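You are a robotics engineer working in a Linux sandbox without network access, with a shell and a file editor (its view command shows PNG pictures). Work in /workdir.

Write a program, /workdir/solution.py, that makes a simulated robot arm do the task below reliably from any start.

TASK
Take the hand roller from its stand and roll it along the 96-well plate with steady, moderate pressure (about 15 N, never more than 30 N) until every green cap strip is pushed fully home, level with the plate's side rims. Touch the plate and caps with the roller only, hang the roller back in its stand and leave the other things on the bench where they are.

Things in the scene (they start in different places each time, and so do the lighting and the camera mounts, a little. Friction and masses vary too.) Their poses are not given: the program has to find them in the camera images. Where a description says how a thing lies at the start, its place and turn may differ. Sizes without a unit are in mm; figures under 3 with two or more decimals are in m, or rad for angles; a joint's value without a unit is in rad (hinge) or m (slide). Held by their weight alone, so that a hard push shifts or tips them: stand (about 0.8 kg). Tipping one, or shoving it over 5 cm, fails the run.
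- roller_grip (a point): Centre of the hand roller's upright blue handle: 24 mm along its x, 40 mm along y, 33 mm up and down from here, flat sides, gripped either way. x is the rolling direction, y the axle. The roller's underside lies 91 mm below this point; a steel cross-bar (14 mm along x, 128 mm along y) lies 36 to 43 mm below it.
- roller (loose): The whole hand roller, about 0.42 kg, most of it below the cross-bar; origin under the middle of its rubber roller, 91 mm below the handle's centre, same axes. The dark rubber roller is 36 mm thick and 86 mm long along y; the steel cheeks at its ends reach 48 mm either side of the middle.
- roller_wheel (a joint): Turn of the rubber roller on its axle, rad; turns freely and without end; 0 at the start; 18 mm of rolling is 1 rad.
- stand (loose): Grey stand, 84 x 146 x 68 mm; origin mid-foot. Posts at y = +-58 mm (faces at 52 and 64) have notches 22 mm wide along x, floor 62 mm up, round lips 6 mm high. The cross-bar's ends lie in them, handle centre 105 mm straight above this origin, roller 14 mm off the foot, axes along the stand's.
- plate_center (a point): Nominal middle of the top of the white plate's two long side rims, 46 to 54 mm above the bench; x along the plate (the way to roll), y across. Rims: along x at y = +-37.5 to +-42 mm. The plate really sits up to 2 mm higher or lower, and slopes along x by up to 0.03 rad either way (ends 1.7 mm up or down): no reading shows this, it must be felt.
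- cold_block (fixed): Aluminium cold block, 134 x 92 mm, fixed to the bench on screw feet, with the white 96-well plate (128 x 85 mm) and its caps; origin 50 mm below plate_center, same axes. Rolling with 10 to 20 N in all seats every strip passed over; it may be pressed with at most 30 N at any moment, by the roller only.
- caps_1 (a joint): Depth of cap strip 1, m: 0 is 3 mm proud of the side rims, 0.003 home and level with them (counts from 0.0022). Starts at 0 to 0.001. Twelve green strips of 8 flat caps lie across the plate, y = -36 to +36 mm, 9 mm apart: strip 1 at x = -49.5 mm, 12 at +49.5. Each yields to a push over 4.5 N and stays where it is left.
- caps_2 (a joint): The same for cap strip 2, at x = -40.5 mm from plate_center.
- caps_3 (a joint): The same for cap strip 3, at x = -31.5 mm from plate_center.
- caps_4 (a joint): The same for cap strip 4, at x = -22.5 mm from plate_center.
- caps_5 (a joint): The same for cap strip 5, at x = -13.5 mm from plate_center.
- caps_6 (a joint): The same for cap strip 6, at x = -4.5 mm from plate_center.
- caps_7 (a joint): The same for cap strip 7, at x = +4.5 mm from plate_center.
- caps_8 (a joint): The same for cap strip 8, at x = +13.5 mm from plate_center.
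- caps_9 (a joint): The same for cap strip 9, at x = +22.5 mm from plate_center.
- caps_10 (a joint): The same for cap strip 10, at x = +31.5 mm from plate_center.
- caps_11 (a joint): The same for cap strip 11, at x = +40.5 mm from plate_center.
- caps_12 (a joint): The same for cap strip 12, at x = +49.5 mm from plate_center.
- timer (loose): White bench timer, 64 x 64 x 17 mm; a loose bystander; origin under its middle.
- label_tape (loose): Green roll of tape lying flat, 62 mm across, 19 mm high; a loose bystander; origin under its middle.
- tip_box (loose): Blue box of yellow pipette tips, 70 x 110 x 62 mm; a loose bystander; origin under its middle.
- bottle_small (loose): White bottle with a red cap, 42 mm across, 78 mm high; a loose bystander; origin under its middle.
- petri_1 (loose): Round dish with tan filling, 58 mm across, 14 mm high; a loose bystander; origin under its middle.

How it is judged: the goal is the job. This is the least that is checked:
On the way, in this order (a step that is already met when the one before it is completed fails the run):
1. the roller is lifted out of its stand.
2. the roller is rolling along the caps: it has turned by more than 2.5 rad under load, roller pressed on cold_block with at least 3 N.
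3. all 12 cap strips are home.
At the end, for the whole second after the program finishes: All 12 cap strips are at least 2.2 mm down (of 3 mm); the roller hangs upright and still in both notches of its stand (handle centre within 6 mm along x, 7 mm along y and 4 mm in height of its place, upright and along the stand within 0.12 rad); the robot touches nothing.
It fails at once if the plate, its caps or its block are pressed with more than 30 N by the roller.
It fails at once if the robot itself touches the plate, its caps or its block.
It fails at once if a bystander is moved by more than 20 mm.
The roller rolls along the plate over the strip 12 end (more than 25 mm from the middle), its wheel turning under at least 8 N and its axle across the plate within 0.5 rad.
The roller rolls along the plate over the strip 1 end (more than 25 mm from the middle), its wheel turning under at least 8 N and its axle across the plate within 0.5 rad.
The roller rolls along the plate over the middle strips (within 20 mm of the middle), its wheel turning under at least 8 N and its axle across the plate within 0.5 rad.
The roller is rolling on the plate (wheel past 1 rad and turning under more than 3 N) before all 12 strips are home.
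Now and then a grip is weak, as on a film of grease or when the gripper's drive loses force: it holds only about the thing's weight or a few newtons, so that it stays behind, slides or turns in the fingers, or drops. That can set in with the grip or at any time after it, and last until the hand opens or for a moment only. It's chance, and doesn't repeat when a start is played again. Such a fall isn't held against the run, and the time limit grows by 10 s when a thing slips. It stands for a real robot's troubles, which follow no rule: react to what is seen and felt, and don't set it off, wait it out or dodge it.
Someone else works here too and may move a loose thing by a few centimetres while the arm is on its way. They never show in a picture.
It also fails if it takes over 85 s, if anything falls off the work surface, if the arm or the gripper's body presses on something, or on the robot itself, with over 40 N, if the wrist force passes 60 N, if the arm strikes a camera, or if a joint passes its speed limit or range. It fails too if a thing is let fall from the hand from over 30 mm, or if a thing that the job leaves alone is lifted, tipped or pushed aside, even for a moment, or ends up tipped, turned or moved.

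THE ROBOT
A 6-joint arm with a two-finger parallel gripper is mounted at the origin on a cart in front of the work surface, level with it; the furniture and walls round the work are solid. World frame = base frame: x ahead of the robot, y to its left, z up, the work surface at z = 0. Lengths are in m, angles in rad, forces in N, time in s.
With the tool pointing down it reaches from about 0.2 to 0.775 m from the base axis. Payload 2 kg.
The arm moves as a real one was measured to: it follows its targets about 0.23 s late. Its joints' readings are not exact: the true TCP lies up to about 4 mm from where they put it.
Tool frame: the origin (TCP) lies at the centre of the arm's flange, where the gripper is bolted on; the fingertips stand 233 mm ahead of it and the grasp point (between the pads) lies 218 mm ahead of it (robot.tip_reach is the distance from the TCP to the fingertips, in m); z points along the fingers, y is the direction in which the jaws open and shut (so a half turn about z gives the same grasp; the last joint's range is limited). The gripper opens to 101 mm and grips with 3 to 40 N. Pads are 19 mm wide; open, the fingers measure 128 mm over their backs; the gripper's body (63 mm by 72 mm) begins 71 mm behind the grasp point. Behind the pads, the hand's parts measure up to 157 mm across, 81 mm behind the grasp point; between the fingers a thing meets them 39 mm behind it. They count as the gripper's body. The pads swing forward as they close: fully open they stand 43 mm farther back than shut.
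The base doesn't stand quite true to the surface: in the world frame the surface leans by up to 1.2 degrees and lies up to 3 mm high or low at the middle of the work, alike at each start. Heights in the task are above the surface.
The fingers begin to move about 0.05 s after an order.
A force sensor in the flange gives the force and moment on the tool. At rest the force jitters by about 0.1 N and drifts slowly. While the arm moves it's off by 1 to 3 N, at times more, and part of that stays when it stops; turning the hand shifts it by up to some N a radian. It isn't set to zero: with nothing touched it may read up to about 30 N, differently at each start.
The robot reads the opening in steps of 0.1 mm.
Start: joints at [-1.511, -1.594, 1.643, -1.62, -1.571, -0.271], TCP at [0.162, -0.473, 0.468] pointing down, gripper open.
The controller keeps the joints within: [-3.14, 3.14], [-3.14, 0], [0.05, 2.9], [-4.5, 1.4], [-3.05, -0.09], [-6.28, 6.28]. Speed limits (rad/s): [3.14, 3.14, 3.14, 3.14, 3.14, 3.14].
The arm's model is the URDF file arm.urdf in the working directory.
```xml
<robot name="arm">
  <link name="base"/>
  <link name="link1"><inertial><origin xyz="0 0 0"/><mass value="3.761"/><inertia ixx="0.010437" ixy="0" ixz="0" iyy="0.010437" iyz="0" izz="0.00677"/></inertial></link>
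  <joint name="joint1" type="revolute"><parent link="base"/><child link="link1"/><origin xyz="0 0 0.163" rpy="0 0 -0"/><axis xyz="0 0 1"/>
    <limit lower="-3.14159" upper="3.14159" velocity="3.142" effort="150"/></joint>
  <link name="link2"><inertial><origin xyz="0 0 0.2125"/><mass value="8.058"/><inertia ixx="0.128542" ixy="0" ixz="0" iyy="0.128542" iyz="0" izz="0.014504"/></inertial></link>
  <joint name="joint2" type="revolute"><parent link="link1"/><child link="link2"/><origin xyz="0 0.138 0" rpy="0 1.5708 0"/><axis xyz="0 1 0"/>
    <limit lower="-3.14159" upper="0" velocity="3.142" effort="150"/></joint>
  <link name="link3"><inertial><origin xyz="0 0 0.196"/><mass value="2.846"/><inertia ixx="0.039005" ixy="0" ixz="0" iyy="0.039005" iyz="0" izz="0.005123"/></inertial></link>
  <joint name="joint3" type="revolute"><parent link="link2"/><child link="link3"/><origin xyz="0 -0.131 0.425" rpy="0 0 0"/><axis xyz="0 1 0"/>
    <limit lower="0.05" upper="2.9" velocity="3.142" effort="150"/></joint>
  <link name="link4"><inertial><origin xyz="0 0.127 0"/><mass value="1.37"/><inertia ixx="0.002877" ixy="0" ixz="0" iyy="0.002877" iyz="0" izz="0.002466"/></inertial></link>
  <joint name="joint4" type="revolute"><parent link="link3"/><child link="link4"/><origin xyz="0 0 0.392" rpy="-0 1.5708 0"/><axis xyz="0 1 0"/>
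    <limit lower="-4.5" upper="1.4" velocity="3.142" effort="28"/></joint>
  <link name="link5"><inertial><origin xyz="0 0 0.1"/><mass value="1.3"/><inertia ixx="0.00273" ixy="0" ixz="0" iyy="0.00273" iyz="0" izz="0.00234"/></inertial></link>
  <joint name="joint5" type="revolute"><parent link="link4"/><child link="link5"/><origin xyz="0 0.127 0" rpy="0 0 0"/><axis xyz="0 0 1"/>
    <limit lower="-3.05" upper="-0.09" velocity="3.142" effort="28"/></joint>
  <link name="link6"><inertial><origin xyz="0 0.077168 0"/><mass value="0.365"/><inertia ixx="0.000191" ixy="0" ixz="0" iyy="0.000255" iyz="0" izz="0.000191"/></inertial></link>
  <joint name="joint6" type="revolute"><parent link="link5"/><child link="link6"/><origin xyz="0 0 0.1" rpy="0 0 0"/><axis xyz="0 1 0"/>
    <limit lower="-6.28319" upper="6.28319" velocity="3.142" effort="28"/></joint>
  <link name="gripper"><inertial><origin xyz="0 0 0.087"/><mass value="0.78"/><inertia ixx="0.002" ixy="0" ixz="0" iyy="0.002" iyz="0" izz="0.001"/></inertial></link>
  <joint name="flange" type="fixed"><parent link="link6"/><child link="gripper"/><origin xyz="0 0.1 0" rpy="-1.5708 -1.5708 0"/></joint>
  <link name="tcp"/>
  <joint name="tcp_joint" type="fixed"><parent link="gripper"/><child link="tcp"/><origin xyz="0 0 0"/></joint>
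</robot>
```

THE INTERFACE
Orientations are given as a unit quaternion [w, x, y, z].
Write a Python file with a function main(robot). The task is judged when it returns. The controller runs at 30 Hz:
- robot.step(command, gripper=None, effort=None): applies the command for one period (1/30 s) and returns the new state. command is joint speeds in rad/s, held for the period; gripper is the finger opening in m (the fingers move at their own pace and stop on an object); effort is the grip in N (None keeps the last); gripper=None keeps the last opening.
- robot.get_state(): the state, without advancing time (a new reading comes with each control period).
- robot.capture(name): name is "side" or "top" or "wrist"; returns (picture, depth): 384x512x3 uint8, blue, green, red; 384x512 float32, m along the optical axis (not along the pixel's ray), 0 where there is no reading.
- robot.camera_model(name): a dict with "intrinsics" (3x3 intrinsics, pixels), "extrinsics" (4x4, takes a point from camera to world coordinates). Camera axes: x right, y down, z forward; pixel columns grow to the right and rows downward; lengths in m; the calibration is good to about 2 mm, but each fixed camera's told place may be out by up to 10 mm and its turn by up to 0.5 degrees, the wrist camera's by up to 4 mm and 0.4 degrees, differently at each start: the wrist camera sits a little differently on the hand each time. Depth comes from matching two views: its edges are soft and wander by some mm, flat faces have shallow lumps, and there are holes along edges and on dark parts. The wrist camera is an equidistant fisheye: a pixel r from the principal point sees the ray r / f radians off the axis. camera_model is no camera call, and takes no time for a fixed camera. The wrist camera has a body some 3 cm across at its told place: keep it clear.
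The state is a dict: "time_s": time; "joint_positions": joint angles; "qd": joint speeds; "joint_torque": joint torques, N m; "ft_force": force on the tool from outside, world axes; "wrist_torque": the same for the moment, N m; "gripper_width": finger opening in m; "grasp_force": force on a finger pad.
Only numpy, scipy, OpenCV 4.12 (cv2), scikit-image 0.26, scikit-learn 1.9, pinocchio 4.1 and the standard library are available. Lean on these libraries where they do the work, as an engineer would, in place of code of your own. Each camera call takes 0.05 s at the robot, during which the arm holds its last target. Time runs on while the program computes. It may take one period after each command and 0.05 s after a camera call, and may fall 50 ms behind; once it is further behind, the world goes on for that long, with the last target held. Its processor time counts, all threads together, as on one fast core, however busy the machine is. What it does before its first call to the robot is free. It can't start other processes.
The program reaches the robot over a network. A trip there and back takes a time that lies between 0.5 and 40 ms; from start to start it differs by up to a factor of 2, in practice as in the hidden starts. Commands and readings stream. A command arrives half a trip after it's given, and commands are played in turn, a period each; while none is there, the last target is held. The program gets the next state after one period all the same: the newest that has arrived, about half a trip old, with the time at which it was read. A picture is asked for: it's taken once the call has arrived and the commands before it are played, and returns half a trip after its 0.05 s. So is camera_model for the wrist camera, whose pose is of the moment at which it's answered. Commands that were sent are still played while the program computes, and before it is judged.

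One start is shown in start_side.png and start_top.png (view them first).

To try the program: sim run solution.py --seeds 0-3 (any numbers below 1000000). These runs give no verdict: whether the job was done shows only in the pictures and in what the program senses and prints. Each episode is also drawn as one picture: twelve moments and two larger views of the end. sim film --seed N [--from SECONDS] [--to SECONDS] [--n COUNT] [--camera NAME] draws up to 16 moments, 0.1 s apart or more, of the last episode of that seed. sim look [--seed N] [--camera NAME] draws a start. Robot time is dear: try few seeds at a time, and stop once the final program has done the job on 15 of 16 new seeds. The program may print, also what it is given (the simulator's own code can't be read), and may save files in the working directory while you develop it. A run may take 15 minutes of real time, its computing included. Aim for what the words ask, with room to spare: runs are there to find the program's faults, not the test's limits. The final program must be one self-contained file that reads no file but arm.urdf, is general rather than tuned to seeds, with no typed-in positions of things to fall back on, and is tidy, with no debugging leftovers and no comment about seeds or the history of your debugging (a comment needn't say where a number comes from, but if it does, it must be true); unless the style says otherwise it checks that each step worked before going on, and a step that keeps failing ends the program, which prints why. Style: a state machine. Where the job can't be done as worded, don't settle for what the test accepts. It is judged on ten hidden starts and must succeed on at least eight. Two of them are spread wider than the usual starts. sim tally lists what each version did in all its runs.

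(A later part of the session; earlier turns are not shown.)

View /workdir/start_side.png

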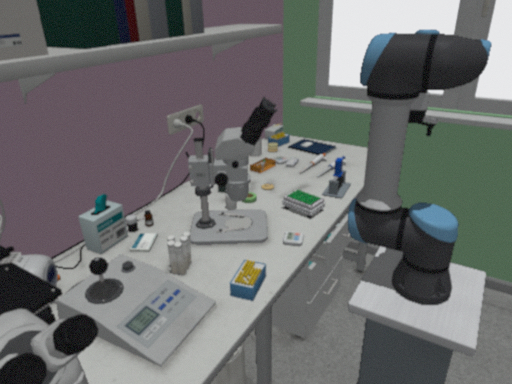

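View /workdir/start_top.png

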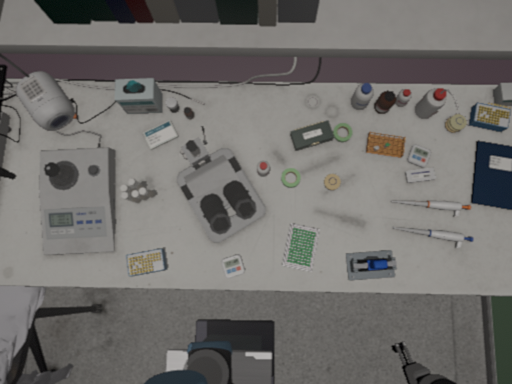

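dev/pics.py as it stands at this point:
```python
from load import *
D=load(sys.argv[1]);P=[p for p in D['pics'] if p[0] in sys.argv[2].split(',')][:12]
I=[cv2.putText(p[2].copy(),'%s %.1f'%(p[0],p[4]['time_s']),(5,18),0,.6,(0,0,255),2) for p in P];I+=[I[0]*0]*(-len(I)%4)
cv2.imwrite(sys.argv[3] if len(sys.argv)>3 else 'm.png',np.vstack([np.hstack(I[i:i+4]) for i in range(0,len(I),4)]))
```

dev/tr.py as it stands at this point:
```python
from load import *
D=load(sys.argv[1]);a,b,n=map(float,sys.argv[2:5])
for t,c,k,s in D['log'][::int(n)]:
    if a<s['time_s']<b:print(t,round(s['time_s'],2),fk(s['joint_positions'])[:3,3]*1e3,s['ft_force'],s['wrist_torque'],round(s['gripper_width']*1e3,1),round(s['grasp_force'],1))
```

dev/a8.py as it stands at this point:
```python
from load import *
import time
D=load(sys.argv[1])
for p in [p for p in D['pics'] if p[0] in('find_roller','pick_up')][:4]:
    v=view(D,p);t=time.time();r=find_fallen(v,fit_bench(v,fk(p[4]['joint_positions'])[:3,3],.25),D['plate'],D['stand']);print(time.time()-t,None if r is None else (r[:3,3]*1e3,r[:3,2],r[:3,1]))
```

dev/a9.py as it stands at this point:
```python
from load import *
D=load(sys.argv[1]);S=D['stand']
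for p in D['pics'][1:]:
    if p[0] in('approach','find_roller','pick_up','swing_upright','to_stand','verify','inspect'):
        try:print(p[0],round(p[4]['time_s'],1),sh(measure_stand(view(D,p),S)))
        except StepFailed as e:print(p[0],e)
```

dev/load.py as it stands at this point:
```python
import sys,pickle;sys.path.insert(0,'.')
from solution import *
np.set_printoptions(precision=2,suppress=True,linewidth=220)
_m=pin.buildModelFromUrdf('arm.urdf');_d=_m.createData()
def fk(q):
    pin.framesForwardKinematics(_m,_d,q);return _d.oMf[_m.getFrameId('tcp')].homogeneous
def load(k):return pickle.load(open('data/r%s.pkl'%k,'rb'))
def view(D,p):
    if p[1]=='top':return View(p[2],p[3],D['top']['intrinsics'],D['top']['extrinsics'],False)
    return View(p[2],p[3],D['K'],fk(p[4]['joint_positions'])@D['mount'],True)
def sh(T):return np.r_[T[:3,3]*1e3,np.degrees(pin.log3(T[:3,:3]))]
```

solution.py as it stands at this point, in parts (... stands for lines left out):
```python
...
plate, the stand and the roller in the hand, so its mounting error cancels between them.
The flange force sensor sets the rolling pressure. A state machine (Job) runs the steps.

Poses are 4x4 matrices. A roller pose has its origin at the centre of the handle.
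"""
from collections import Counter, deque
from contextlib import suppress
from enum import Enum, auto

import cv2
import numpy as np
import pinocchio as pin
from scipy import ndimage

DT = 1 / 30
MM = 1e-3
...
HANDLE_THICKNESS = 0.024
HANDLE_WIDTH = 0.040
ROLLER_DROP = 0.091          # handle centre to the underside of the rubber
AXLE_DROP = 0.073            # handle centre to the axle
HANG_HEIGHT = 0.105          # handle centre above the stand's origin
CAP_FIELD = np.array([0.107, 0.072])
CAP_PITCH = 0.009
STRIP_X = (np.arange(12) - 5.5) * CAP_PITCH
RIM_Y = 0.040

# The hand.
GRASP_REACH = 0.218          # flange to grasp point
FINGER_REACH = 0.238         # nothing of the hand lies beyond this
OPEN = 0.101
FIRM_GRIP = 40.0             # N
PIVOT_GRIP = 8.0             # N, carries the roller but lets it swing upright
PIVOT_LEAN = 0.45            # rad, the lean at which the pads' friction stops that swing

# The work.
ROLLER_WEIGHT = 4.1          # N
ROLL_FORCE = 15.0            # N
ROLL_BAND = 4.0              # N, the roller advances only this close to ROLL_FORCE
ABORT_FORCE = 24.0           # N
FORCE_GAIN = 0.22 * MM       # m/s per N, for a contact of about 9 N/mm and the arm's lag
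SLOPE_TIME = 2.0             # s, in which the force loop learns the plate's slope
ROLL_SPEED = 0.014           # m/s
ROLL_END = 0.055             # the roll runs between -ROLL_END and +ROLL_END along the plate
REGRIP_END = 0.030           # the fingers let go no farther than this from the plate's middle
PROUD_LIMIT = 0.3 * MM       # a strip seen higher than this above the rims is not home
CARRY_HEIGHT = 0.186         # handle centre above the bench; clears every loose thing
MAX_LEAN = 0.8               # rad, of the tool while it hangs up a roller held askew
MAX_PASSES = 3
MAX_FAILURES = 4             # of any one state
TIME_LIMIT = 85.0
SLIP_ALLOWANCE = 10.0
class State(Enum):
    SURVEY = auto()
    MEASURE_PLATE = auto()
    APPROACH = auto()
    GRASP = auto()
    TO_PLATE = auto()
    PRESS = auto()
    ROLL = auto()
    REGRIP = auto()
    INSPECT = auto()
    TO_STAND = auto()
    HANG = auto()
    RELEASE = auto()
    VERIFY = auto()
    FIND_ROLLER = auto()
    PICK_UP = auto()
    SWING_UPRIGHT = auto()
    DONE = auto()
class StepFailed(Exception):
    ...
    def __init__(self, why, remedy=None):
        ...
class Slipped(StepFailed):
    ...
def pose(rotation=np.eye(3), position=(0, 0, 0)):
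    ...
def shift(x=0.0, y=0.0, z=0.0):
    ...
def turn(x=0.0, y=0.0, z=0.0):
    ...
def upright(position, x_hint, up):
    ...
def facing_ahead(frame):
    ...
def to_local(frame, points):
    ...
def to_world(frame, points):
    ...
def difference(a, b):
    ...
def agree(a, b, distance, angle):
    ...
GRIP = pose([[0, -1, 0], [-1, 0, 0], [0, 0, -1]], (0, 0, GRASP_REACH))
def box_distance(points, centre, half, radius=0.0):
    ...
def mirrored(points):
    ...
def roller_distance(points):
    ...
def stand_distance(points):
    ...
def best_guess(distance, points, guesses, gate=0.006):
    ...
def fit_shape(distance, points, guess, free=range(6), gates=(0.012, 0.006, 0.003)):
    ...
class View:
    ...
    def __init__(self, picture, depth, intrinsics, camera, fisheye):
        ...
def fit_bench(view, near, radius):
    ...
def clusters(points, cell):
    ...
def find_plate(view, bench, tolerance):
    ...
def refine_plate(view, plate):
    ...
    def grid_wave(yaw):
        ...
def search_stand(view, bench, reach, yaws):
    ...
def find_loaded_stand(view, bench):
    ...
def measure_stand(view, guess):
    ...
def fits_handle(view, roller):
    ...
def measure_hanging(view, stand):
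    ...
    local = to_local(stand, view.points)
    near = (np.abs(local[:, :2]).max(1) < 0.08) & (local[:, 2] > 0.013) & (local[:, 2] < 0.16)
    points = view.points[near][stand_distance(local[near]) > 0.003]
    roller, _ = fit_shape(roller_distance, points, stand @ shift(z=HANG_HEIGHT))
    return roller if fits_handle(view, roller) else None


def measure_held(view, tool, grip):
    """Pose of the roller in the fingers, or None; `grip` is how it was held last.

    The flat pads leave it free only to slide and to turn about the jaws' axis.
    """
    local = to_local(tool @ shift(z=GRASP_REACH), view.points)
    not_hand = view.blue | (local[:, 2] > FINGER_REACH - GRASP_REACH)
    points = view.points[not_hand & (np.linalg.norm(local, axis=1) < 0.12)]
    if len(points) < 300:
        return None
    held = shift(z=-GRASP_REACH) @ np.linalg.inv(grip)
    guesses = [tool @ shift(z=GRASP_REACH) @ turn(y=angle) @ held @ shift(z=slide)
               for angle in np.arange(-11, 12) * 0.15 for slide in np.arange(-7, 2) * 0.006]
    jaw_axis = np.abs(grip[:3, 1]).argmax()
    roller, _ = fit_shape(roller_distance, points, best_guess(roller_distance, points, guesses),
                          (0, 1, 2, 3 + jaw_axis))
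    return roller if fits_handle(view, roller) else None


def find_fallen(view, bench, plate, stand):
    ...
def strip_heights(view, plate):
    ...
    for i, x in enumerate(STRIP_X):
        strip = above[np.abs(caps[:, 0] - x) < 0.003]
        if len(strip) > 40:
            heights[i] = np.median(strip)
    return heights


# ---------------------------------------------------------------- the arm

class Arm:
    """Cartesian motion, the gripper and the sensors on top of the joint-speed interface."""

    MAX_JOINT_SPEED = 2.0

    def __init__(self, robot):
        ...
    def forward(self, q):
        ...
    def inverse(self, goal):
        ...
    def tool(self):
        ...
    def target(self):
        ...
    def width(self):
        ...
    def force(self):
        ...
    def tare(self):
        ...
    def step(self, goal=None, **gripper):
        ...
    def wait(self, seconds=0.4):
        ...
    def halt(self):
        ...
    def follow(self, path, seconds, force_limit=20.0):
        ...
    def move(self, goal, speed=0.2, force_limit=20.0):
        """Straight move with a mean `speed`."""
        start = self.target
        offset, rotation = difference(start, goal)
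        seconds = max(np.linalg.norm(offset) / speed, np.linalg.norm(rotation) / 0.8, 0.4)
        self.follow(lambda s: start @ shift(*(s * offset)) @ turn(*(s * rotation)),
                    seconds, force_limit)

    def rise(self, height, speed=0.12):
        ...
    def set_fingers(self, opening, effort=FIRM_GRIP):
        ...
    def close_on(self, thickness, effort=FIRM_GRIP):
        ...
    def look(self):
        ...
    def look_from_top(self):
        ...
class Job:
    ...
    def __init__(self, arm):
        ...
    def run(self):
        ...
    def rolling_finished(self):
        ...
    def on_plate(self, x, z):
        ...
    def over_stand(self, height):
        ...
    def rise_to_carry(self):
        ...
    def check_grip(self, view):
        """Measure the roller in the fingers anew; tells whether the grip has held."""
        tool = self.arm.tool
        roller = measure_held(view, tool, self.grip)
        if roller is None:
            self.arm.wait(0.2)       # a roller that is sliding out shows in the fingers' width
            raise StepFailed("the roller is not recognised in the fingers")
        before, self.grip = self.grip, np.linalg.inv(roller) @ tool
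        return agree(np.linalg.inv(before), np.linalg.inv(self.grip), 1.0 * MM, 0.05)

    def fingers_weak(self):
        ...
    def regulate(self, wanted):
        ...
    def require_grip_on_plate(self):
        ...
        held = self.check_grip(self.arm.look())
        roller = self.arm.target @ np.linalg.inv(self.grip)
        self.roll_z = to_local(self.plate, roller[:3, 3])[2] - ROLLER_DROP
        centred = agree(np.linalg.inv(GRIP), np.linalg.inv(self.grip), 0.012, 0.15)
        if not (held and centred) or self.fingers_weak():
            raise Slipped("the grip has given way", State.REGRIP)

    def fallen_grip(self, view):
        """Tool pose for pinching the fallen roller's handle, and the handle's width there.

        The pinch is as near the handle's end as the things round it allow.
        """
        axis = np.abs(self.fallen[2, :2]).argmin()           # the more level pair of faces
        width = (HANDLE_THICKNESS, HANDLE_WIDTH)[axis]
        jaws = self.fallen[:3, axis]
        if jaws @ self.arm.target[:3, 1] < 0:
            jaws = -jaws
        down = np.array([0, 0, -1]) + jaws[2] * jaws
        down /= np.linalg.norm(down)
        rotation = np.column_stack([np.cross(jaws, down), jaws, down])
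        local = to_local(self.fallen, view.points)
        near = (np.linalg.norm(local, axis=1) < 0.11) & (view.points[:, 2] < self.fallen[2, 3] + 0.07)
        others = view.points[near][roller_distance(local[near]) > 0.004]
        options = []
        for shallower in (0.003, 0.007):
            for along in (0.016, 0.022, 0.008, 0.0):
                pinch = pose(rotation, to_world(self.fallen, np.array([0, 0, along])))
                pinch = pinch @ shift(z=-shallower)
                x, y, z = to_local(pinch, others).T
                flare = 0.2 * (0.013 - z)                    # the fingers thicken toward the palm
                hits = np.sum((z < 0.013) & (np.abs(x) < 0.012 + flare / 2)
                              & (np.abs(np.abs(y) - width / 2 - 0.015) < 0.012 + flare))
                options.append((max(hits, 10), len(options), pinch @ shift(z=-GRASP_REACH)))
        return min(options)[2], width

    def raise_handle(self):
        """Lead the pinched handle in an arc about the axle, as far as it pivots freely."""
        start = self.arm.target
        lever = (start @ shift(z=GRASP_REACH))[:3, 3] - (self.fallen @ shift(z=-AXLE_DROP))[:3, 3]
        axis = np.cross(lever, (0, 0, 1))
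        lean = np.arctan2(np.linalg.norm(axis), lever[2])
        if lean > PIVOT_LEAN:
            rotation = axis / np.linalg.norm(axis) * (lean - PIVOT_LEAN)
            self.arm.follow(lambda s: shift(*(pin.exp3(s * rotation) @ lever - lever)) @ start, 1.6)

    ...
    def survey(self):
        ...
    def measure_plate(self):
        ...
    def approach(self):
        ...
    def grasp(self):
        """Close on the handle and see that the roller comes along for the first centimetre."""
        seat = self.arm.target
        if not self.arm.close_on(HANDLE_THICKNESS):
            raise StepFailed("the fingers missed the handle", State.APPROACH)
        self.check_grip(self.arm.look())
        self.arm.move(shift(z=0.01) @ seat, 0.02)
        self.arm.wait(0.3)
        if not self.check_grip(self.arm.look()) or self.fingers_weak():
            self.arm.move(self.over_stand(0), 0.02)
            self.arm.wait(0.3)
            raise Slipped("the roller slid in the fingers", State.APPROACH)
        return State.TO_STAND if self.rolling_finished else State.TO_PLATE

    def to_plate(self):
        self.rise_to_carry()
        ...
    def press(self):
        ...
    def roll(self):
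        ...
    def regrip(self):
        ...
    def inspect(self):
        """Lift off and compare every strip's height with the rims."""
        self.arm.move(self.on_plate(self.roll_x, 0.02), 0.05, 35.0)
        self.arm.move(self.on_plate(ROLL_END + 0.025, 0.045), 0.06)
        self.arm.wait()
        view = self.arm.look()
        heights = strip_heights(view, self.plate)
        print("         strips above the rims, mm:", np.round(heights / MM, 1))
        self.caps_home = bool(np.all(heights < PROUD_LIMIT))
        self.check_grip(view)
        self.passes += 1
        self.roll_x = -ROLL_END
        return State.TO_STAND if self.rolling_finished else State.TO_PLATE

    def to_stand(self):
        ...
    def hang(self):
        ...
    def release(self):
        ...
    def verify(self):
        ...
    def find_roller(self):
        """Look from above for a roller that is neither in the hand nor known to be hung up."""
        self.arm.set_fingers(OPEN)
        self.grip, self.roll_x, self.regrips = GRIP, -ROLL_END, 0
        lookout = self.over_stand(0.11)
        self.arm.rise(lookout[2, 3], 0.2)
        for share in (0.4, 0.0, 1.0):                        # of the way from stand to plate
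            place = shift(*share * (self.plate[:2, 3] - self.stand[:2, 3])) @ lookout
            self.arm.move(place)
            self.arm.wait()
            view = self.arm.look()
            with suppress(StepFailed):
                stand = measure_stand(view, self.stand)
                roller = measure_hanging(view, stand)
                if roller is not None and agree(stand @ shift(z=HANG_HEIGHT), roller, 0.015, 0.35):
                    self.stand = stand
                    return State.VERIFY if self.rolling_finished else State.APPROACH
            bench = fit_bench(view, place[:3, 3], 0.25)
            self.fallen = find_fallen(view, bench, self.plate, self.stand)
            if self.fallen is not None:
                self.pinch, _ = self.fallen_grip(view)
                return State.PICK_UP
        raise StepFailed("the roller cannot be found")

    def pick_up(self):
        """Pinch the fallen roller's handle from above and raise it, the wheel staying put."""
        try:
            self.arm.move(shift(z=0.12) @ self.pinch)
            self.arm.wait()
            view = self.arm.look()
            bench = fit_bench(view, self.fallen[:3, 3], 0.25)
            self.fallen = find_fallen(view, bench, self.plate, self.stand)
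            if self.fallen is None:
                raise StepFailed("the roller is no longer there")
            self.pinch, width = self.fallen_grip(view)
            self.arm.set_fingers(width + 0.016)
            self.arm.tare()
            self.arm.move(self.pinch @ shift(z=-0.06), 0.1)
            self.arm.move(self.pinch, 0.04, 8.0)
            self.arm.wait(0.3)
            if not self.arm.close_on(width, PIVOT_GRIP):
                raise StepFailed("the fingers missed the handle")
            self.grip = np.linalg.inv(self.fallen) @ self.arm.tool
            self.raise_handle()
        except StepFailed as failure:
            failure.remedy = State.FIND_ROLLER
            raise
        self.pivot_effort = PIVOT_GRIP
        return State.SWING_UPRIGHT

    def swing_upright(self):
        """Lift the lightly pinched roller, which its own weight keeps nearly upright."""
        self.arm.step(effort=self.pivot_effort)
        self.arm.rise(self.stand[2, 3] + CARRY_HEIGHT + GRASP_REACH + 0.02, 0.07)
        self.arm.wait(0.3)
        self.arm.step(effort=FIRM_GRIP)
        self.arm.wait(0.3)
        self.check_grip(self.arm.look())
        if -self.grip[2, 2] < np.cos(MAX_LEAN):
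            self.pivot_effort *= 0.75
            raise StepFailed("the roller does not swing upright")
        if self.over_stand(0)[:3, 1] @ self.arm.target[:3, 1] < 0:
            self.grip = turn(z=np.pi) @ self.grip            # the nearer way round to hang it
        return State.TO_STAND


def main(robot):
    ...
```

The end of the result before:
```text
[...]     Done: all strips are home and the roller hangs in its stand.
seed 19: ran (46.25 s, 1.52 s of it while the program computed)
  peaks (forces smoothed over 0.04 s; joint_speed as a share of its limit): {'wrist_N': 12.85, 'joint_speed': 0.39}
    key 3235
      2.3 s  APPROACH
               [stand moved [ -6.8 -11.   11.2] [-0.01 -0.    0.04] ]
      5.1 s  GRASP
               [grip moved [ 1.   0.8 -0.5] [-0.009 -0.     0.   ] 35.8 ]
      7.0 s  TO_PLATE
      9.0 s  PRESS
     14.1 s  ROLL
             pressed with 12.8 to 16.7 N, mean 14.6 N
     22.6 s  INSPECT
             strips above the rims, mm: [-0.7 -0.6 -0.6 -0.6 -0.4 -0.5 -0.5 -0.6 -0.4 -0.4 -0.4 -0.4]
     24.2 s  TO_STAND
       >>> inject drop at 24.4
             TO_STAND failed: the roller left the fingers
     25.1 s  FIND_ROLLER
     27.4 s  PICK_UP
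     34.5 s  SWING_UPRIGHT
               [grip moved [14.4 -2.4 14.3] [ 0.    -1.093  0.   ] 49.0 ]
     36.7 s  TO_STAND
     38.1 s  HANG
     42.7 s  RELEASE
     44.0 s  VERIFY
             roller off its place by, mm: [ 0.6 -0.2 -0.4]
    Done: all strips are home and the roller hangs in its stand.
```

```bash
cd /workdir; python dev/pics.py 9792 find_roller,pick_up,swing_upright,hang; python dev/pics.py 9721 to_plate,find_roller,pick_up,swing_upright m2.png; python dev/tr.py 9792 19.5 22.1 2; python dev/a8.py 9792; python dev/a9.py 9792; python - <<'E'
import sys;sys.path.insert(0,'dev')
from load import *
D=load('9721');print(sh(D['stand']),sh(D['plate']))
for t,c,k,s in D['log'][-50::6]:print(t,s['joint_positions'],fk(s['joint_positions'])[:3,2:].T)
E
```

View /workdir/m.png

View /workdir/m2.png

```text
pick_up 19.52 [ 519.05 -554.81  375.25] [ -8.07 -13.77   1.34] [-0.    0.   -0.24] 86.6 0.0
pick_up 19.59 [ 519.05 -554.83  375.25] [ -8.09 -13.6    1.25] [ 0.01 -0.02 -0.24] 78.6 0.0
pick_up 19.66 [ 519.06 -554.83  375.25] [ -8.   -13.9    1.41] [ 0.02 -0.02 -0.24] 69.3 0.0
pick_up 19.73 [ 519.06 -554.83  375.26] [ -8.06 -13.73   1.49] [-0.   -0.02 -0.23] 58.8 0.0
pick_up 19.79 [ 519.06 -554.83  375.24] [ -8.04 -13.73   1.53] [ 0.01 -0.01 -0.25] 56.0 0.0
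pick_up 19.86 [ 519.06 -554.83  375.26] [ -8.2  -13.77   1.41] [-0.01 -0.01 -0.24] 56.0 0.0
pick_up 19.93 [ 519.06 -554.83  375.26] [ -7.97 -13.74   1.29] [ 0.01  0.   -0.24] 56.0 0.0
pick_up 19.99 [ 519.06 -554.81  375.23] [ -8.04 -13.81   1.45] [-0.01 -0.01 -0.24] 56.0 0.0
pick_up 20.06 [ 519.09 -554.54  374.65] [ -8.16 -14.12   1.95] [-0.02 -0.02 -0.25] 56.0 0.0
pick_up 20.12 [ 519.01 -553.88  372.71] [ -7.86 -14.23   2.05] [-0.03 -0.   -0.25] 56.0 0.0
pick_up 20.19 [ 518.93 -552.56  368.99] [ -7.92 -14.54   2.01] [-0.03  0.   -0.26] 56.0 0.0
pick_up 20.26 [ 518.88 -550.57  363.43] [ -8.19 -14.08   2.22] [-0.01 -0.03 -0.24] 56.0 0.0
pick_up 20.32 [ 518.77 -548.07  356.39] [ -7.51 -14.47   1.64] [-0.01 -0.01 -0.25] 56.0 0.0
pick_up 20.39 [ 518.68 -545.22  348.43] [ -7.82 -13.34   1.6 ] [ 0.01 -0.03 -0.25] 56.0 0.0
pick_up 20.46 [ 518.55 -542.24  340.22] [ -8.19 -14.43   1.76] [ 0.02 -0.03 -0.26] 56.0 0.0
pick_up 20.52 [ 518.39 -539.43  332.54] [ -8.08 -13.42   1.03] [ 0.03 -0.02 -0.24] 56.0 0.0
pick_up 20.59 [ 518.25 -537.05  326.17] [ -7.96 -14.02   0.49] [ 0.03 -0.02 -0.25] 56.0 0.0
pick_up 20.66 [ 518.12 -535.33  321.65] [ -8.46 -13.84   0.21] [ 0.03 -0.02 -0.23] 56.0 0.0
pick_up 20.73 [ 518.03 -534.25  318.67] [ -7.62 -13.92   1.29] [ 0.02 -0.01 -0.25] 56.0 0.0
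pick_up 20.79 [ 517.96 -533.61  316.48] [ -7.85 -14.38   1.29] [ 0.02 -0.01 -0.26] 56.0 0.0
pick_up 20.86 [ 517.94 -533.23  314.57] [ -8.23 -14.11   1.36] [ 0.01 -0.   -0.25] 56.0 0.0
pick_up 20.93 [ 517.93 -533.02  312.58] [ -8.28 -13.72   1.9 ] [ 0.01 -0.   -0.25] 56.0 0.0
pick_up 20.99 [ 517.94 -532.89  310.31] [ -9.04 -14.31   0.97] [-0.01  0.   -0.24] 56.0 0.0
pick_up 21.06 [ 517.95 -532.83  307.77] [ -8.02 -14.14   1.2 ] [ 0.   -0.   -0.26] 56.0 0.0
pick_up 21.12 [ 517.98 -532.79  304.88] [ -8.12 -14.23   1.27] [ 0.01 -0.02 -0.24] 56.0 0.0
pick_up 21.19 [ 518.02 -532.78  301.74] [ -7.84 -14.22   1.45] [ 0.   -0.01 -0.25] 56.0 0.0
pick_up 21.26 [ 518.05 -532.79  298.36] [ -8.23 -14.03   1.76] [ 0.01 -0.02 -0.25] 56.0 0.0
pick_up 21.32 [ 518.11 -532.78  294.74] [ -8.2  -13.6    2.34] [ 0.01 -0.01 -0.23] 56.0 0.0
pick_up 21.39 [ 518.2  -532.67  291.21] [-8.9  -9.67  8.59] [ 1.61  0.41 -0.39] 56.0 2.6
pick_up 21.46 [ 518.31 -532.59  288.18] [-12.88  -1.41  37.69] [ 4.03  2.62 -0.65] 56.3 18.2
pick_up 21.52 [ 518.43 -532.48  287.93] [-13.27  -2.3   39.59] [ 3.47  2.77 -0.6 ] 56.4 19.5
pick_up 21.59 [ 518.4  -532.41  288.46] [-10.58  -7.67  23.32] [ 1.88  1.51 -0.42] 56.4 12.9
pick_up 21.66 [ 518.36 -532.49  288.87] [ -8.93 -11.25  14.  ] [ 0.82  0.71 -0.33] 56.3 8.5
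pick_up 21.73 [ 518.33 -532.58  289.18] [ -8.09 -13.31   8.18] [ 0.15  0.2  -0.24] 56.2 5.6
pick_up 21.79 [ 518.31 -532.62  289.53] [ -6.6  -11.92   4.42] [ 0.62 -0.23 -0.29] 56.0 1.9
pick_up 21.86 [ 518.31 -532.57  290.13] [ -7.93 -13.97   0.86] [ 0.04 -0.01 -0.24] 56.0 0.0
pick_up 21.93 [ 518.28 -532.59  291.39] [ -7.69 -13.94   0.34] [-0.    0.02 -0.23] 56.0 0.0
pick_up 21.99 [ 518.27 -532.61  293.22] [ -8.09 -14.18   0.67] [ 0.02  0.01 -0.25] 56.0 0.0
find_roller 22.06 [ 518.27 -532.62  295.15] [ -7.9 -14.    0.8] [ 0.01  0.01 -0.25] 56.0 0.0
0.15968656539916992 (array([ 523.23, -533.05,   30.83]), array([-0.07, -1.  , -0.03]), array([ 1.  , -0.07,  0.01]))
0.16375160217285156 (array([ 520.6 , -532.86,   30.13]), array([-0.07, -1.  , -0.03]), array([ 1.  , -0.07,  0.01]))
0.13665246963500977 (array([ 522.97, -531.83,   30.7 ]), array([-0.07, -1.  , -0.03]), array([ 1.  , -0.07,  0.01]))
0.1619875431060791 (array([ 519.84, -532.71,   30.11]), array([-0.07, -1.  , -0.03]), array([ 1.  , -0.07,  0.01]))
approach 3.8 [ 488.68 -485.26    6.53   -0.23   -0.73  -11.78]
approach 5.1 [ 488.64 -485.07    6.35   -0.25   -0.72  -12.21]
approach 9.9 [ 488.82 -484.68    6.65   -0.25   -0.71  -11.3 ]
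approach 11.5 [ 488.67 -484.8     6.37   -0.24   -0.73  -11.75]
find_roller 17.5 [ 491.16 -486.09    6.98   -0.24   -0.73  -12.27]
pick_up 19.1 [ 488.44 -486.16    6.22   -0.24   -0.73  -12.36]
find_roller 24.5 [ 491.06 -485.99    6.85   -0.25   -0.71  -11.73]
pick_up 26.2 [ 488.67 -487.32    6.23   -0.23   -0.71  -12.29]
find_roller 31.6 [ 491.06 -486.72    6.87   -0.25   -0.73  -11.88]
pick_up 33.2 [ 488.64 -488.05    6.2    -0.24   -0.72  -11.87]
find_roller 38.7 [ 490.96 -487.43    6.84   -0.23   -0.74  -11.24]
pick_up 40.3 [ 488.87 -489.08    6.27   -0.23   -0.72  -11.82]
swing_upright 47.7 [ 488.73 -488.51    6.61   -0.25   -0.73  -12.2 ]
to_stand 50.2 [ 487.3  -491.41    5.9    -0.61   -0.65  -12.69]
approach 59.2 [ 489.2  -487.64    6.58   -0.23   -0.69  -11.09]
approach 60.7 [ 489.19 -487.47    6.39   -0.24   -0.72  -11.65]
inspect the stand is not in view
to_stand 81.7 [ 489.28 -487.66    6.68   -0.25   -0.72  -11.4 ]
verify 88.5 [ 489.04 -487.74    6.6    -0.24   -0.73  -11.31]
[ 520.29 -450.66    5.39   -0.19   -0.57  -16.25] [ 519.29 -280.69   57.17   -0.25   -0.56   -2.97]
swing_upright [-0.96 -1.69  1.83 -1.72 -1.57  2.25] [[-0.   -0.   -1.  ]
 [ 0.36 -0.28  0.43]]
to_stand [-0.96 -1.69  1.83 -1.72 -1.58  2.25] [[-0.   -0.   -1.  ]
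 [ 0.36 -0.28  0.43]]
to_stand [-0.95 -1.65  1.8  -1.7  -1.59  2.27] [[-0.03  0.   -1.  ]
 [ 0.37 -0.29  0.43]]
to_stand [-0.92 -1.56  1.71 -1.66 -1.63  2.32] [[-0.08  0.01 -1.  ]
 [ 0.4  -0.31  0.42]]
to_stand [-0.88 -1.43  1.57 -1.58 -1.67  2.39] [[-0.16  0.03 -0.99]
 [ 0.43 -0.33  0.42]]
to_stand [-0.85 -1.27  1.37 -1.46 -1.72  2.46] [[-0.25  0.06 -0.97]
 [ 0.48 -0.37  0.41]]
to_stand [-0.82 -1.09  1.12 -1.29 -1.77  2.54] [[-0.35  0.08 -0.93]
 [ 0.53 -0.4   0.41]]
to_stand [-0.8  -0.89  0.8  -1.08 -1.81  2.61] [[-0.44  0.11 -0.89]
 [ 0.57 -0.43  0.4 ]]
to_stand [-0.79 -0.69  0.45 -0.85 -1.83  2.66] [[-0.49  0.13 -0.86]
 [ 0.61 -0.46  0.39]]
```

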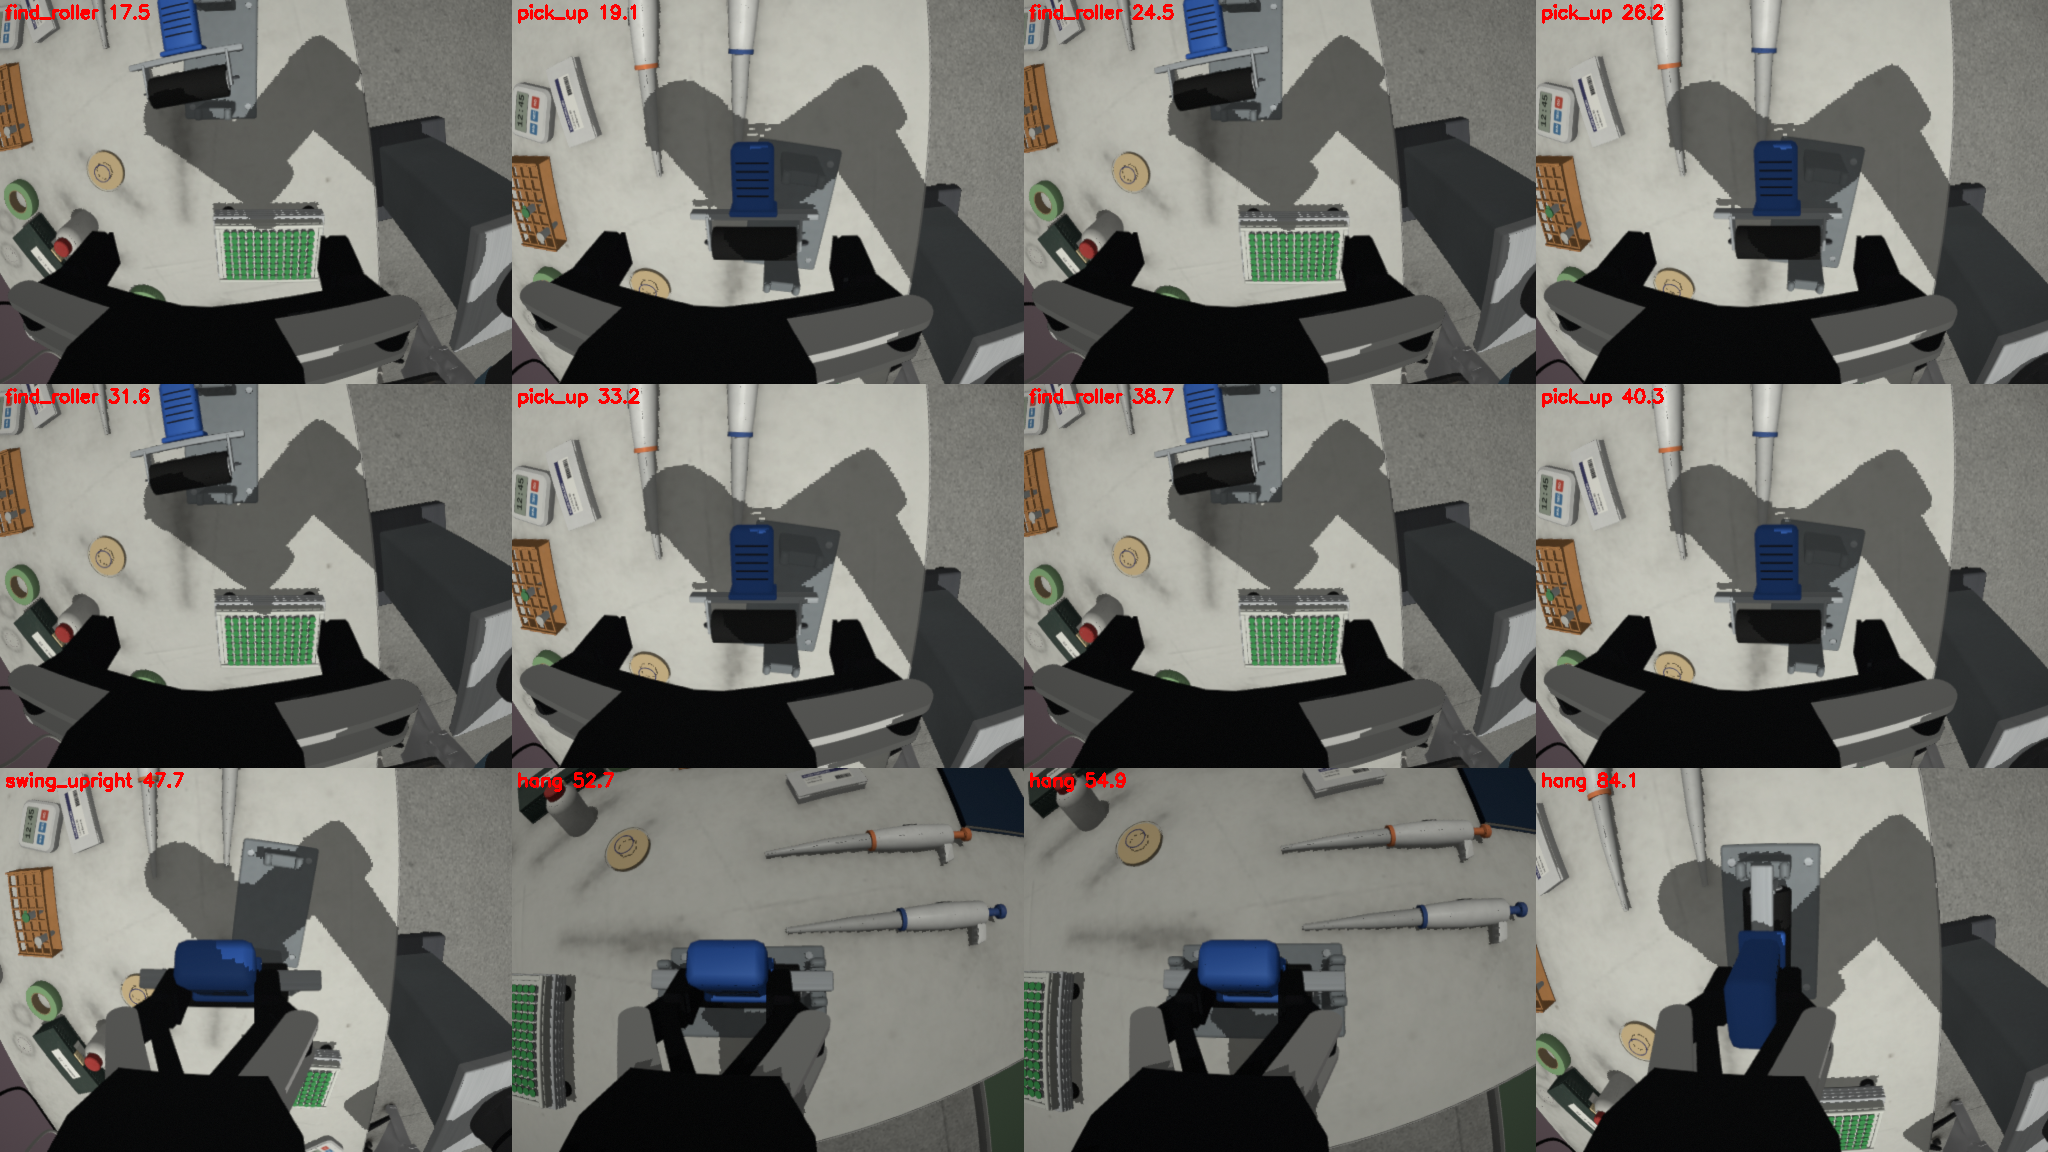

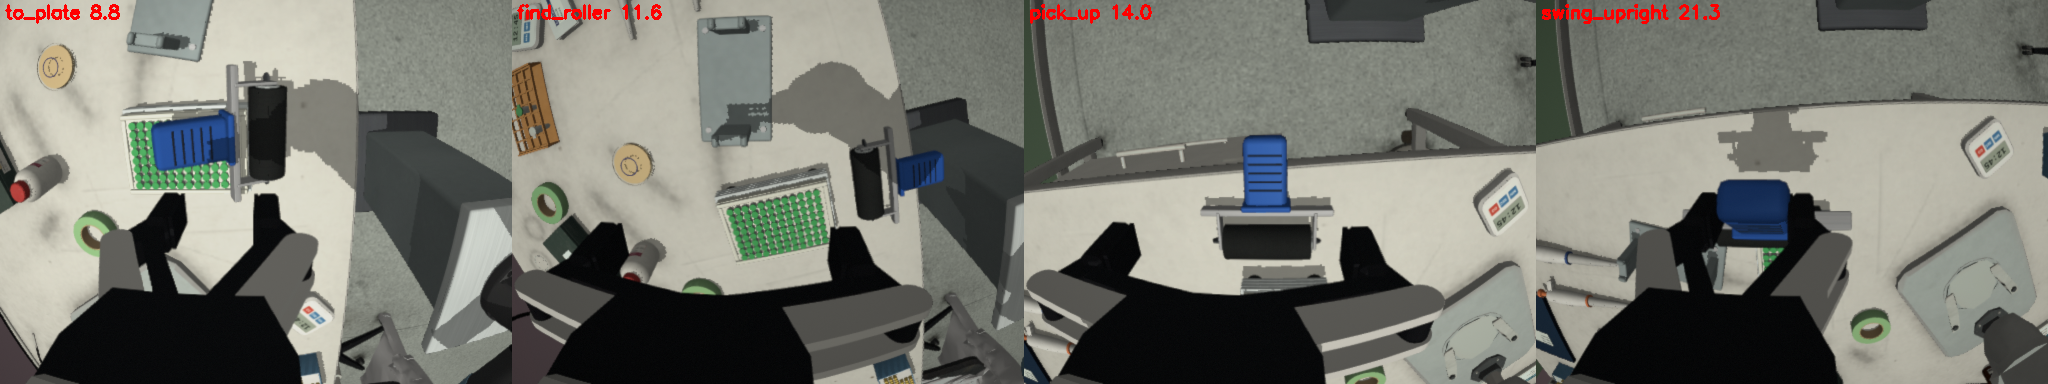

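```bash
cd /workdir; python dev/tr.py 1696 11.8 17.8 12; python - <<'E'
s=open('solution.py').read()
def rep(a,b):
    global s
    assert s.count(a)==1,a
    s=s.replace(a,b)
def between(a,b,new):
    global s
    i=s.index(a);j=s.index(b,i);s=s[:i]+new+s[j:]
rep("def measure_held(view, tool, grip):","def measure_held(view, tool, grip, stand):")
rep('''    if len(points) < 300:
        return None
    held''','''    points = points[stand_distance(to_local(stand, points)) > 0.003]
    if len(points) < 300:
        return None
    held''')
rep("measure_held(view, tool, self.grip)","measure_held(view, tool, self.grip, self.stand)")
between("    def fallen_grip(self","    def raise_handle","")
rep('''# ---------------------------------------------------------------- the arm
''','''def plan_pinch(view, roller, jaws_now):
    """Tool pose for pinching a fallen roller's handle from above, and the handle's width there.

    The pinch is as upright and as near the handle's end as the things round it allow.
    """
    axis = np.abs(roller[2, :2]).argmin()                    # the more level pair of faces
    width = (HANDLE_THICKNESS, HANDLE_WIDTH)[axis]
    jaws = roller[:3, axis] if roller[:3, axis] @ jaws_now > 0 else -roller[:3, axis]
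    down = np.array([0, 0, -1]) + jaws[2] * jaws
    down /= np.linalg.norm(down)
    rotation = np.column_stack([np.cross(jaws, down), jaws, down])
    local = to_local(roller, view.points)
    near = (np.linalg.norm(local, axis=1) < 0.11) & (view.points[:, 2] < roller[2, 3] + 0.07)
    others = view.points[near][roller_distance(local[near]) > 0.004][::2]
    side = width / 2 / MM
    best = (-np.inf, None)
    for tilt, along, shallower in product((0, 0.3, -0.3), (16, 22, 8, 0), (3, 7)):
        pinch = pose(rotation, to_world(roller, np.array([0, 0, along * MM])))
        pinch = pinch @ turn(y=tilt) @ shift(z=-shallower * MM)
        p = mirrored(to_local(pinch, others))
        gaps = np.minimum(box_distance(p, (0, side + 13, -49), (11, 11, 60)),     # fingertips
                          box_distance(p, (0, side + 19, -70), (15, 17, 50)))     # their links
        clearance = min(np.sort(gaps)[:4].max(initial=-np.inf), 0.002)
        if clearance > best[0] or best[1] is None:
            best = (clearance, pinch @ shift(z=-GRASP_REACH))
    return best[1], width


# ---------------------------------------------------------------- the arm
''')
rep("self.pinch, _ = self.fallen_grip(view)","self.pinch, _ = plan_pinch(view, self.fallen, self.arm.target[:3, 1])")
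rep("self.pinch, width = self.fallen_grip(view)","self.pinch, width = plan_pinch(view, self.fallen, self.arm.target[:3, 1])")
rep("from enum import Enum, auto\n","from enum import Enum, auto\nfrom itertools import product\n")
rep("self.arm.move(self.pinch, 0.04, 8.0)","self.arm.move(self.pinch, 0.025, 6.0)")
rep("self.arm.move(shift(z=0.12) @ self.pinch)","self.arm.move(self.pinch @ shift(z=-0.12))")
between("        if self.over_stand(0)[:3, 1] @ self.arm.target","        return State.TO_STAND\n\n\ndef main",'''        # Hang it the nearer way round, unless that leans the hand out of the arm's reach.
        if self.over_stand(0)[:3, 1] @ self.arm.target[:3, 1] < 0:
            self.grip = turn(z=np.pi) @ self.grip
        if np.linalg.norm(self.over_stand(0)[:2, 3]) > max(EASY_REACH, np.linalg.norm(self.stand[:2, 3])):
            self.grip = turn(z=np.pi) @ self.grip
''')
rep("OPEN = 0.101\n","EASY_REACH = 0.68            # flange to base axis, with the tool leaning outward\nOPEN = 0.101\n")
rep("np.linalg.norm(rotation) / 0.8","np.linalg.norm(rotation) / 0.9")
open('solution.py','w').write(s)
E
cat > dev/a10.py <<'E'
from load import *
for k in sys.argv[1:]:
  D=load(k)
  for p in [p for p in D['pics'] if p[0] in('pick_up',)][:2]:
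    v=view(D,p);T=fk(p[4]['joint_positions']);r=find_fallen(v,fit_bench(v,T[:3,3],.25),D['plate'],D['stand'])
    P,w=plan_pinch(v,r,T[:3,1]);print(k,w,to_local(r,(P@shift(z=.218))[:3,3])*1e3,P[:3,2])
E
python dev/a10.py 9792 9721 2702 1712 3235
```

```text
press 11.99 [ 462.65 -237.36  367.44] [-3.27 37.5  10.12] [0.64 0.11 0.22] 23.2 36.1
press 12.39 [ 462.66 -237.38  366.51] [-3.91 37.89 12.28] [0.64 0.2  0.22] 24.0 3.7
press 12.79 [ 462.72 -237.38  366.24] [-3.63 38.52 17.43] [0.82 0.07 0.23] 24.0 4.0
press 13.19 [ 462.72 -237.39  365.89] [-3.8  37.94 17.97] [0.74 0.07 0.22] 24.0 4.0
press 13.59 [ 462.73 -237.41  365.6 ] [-3.71 37.95 17.95] [0.69 0.09 0.22] 24.0 3.9
press 13.99 [ 462.73 -237.42  365.31] [-3.51 37.71 17.87] [0.65 0.09 0.23] 24.0 3.9
press 14.39 [ 462.73 -237.44  365.03] [-3.54 37.67 17.61] [0.6  0.08 0.21] 24.0 3.9
press 14.79 [ 462.73 -237.45  364.74] [-3.38 37.22 17.64] [0.56 0.1  0.22] 24.0 3.9
press 15.19 [ 462.73 -237.46  364.41] [-3.77 37.42 17.46] [0.51 0.1  0.22] 24.0 3.9
press 15.59 [ 462.74 -237.46  364.08] [-3.5  37.35 17.59] [0.5  0.1  0.22] 24.0 3.9
press 15.99 [ 462.73 -237.47  363.77] [-3.44 37.37 17.51] [0.47 0.1  0.24] 24.0 3.9
press 16.39 [ 462.74 -237.48  363.45] [-3.54 37.2  17.59] [0.44 0.11 0.22] 24.0 3.9
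press 16.79 [ 462.74 -237.49  363.12] [-3.3  37.18 17.68] [0.44 0.1  0.2 ] 24.0 3.9
press 17.19 [ 462.75 -237.49  362.81] [-3.21 37.25 17.57] [0.43 0.12 0.21] 24.0 3.9
press 17.59 [ 462.74 -237.5   362.49] [-3.27 37.34 17.89] [0.42 0.11 0.21] 24.0 3.9
9792 0.04 [-2.84 -0.   -0.97] [-0.01 -0.3  -0.96]
9792 0.04 [-2.84 -0.   -0.97] [-0.01 -0.3  -0.96]
9721 0.04 [-2.99  0.   15.75] [-0. -0. -1.]
2702 0.04 [-3.   -0.   16.09] [ 0.01 -0.01 -1.  ]
1712 0.04 [-2.98 -0.   16.33] [ 0.02 -0.01 -1.  ]
1712 0.024 [ 0.    1.97 18.26] [-0.13  0.35 -0.93]
3235 0.04 [-2.99  0.   15.78] [-0. -0. -1.]
```

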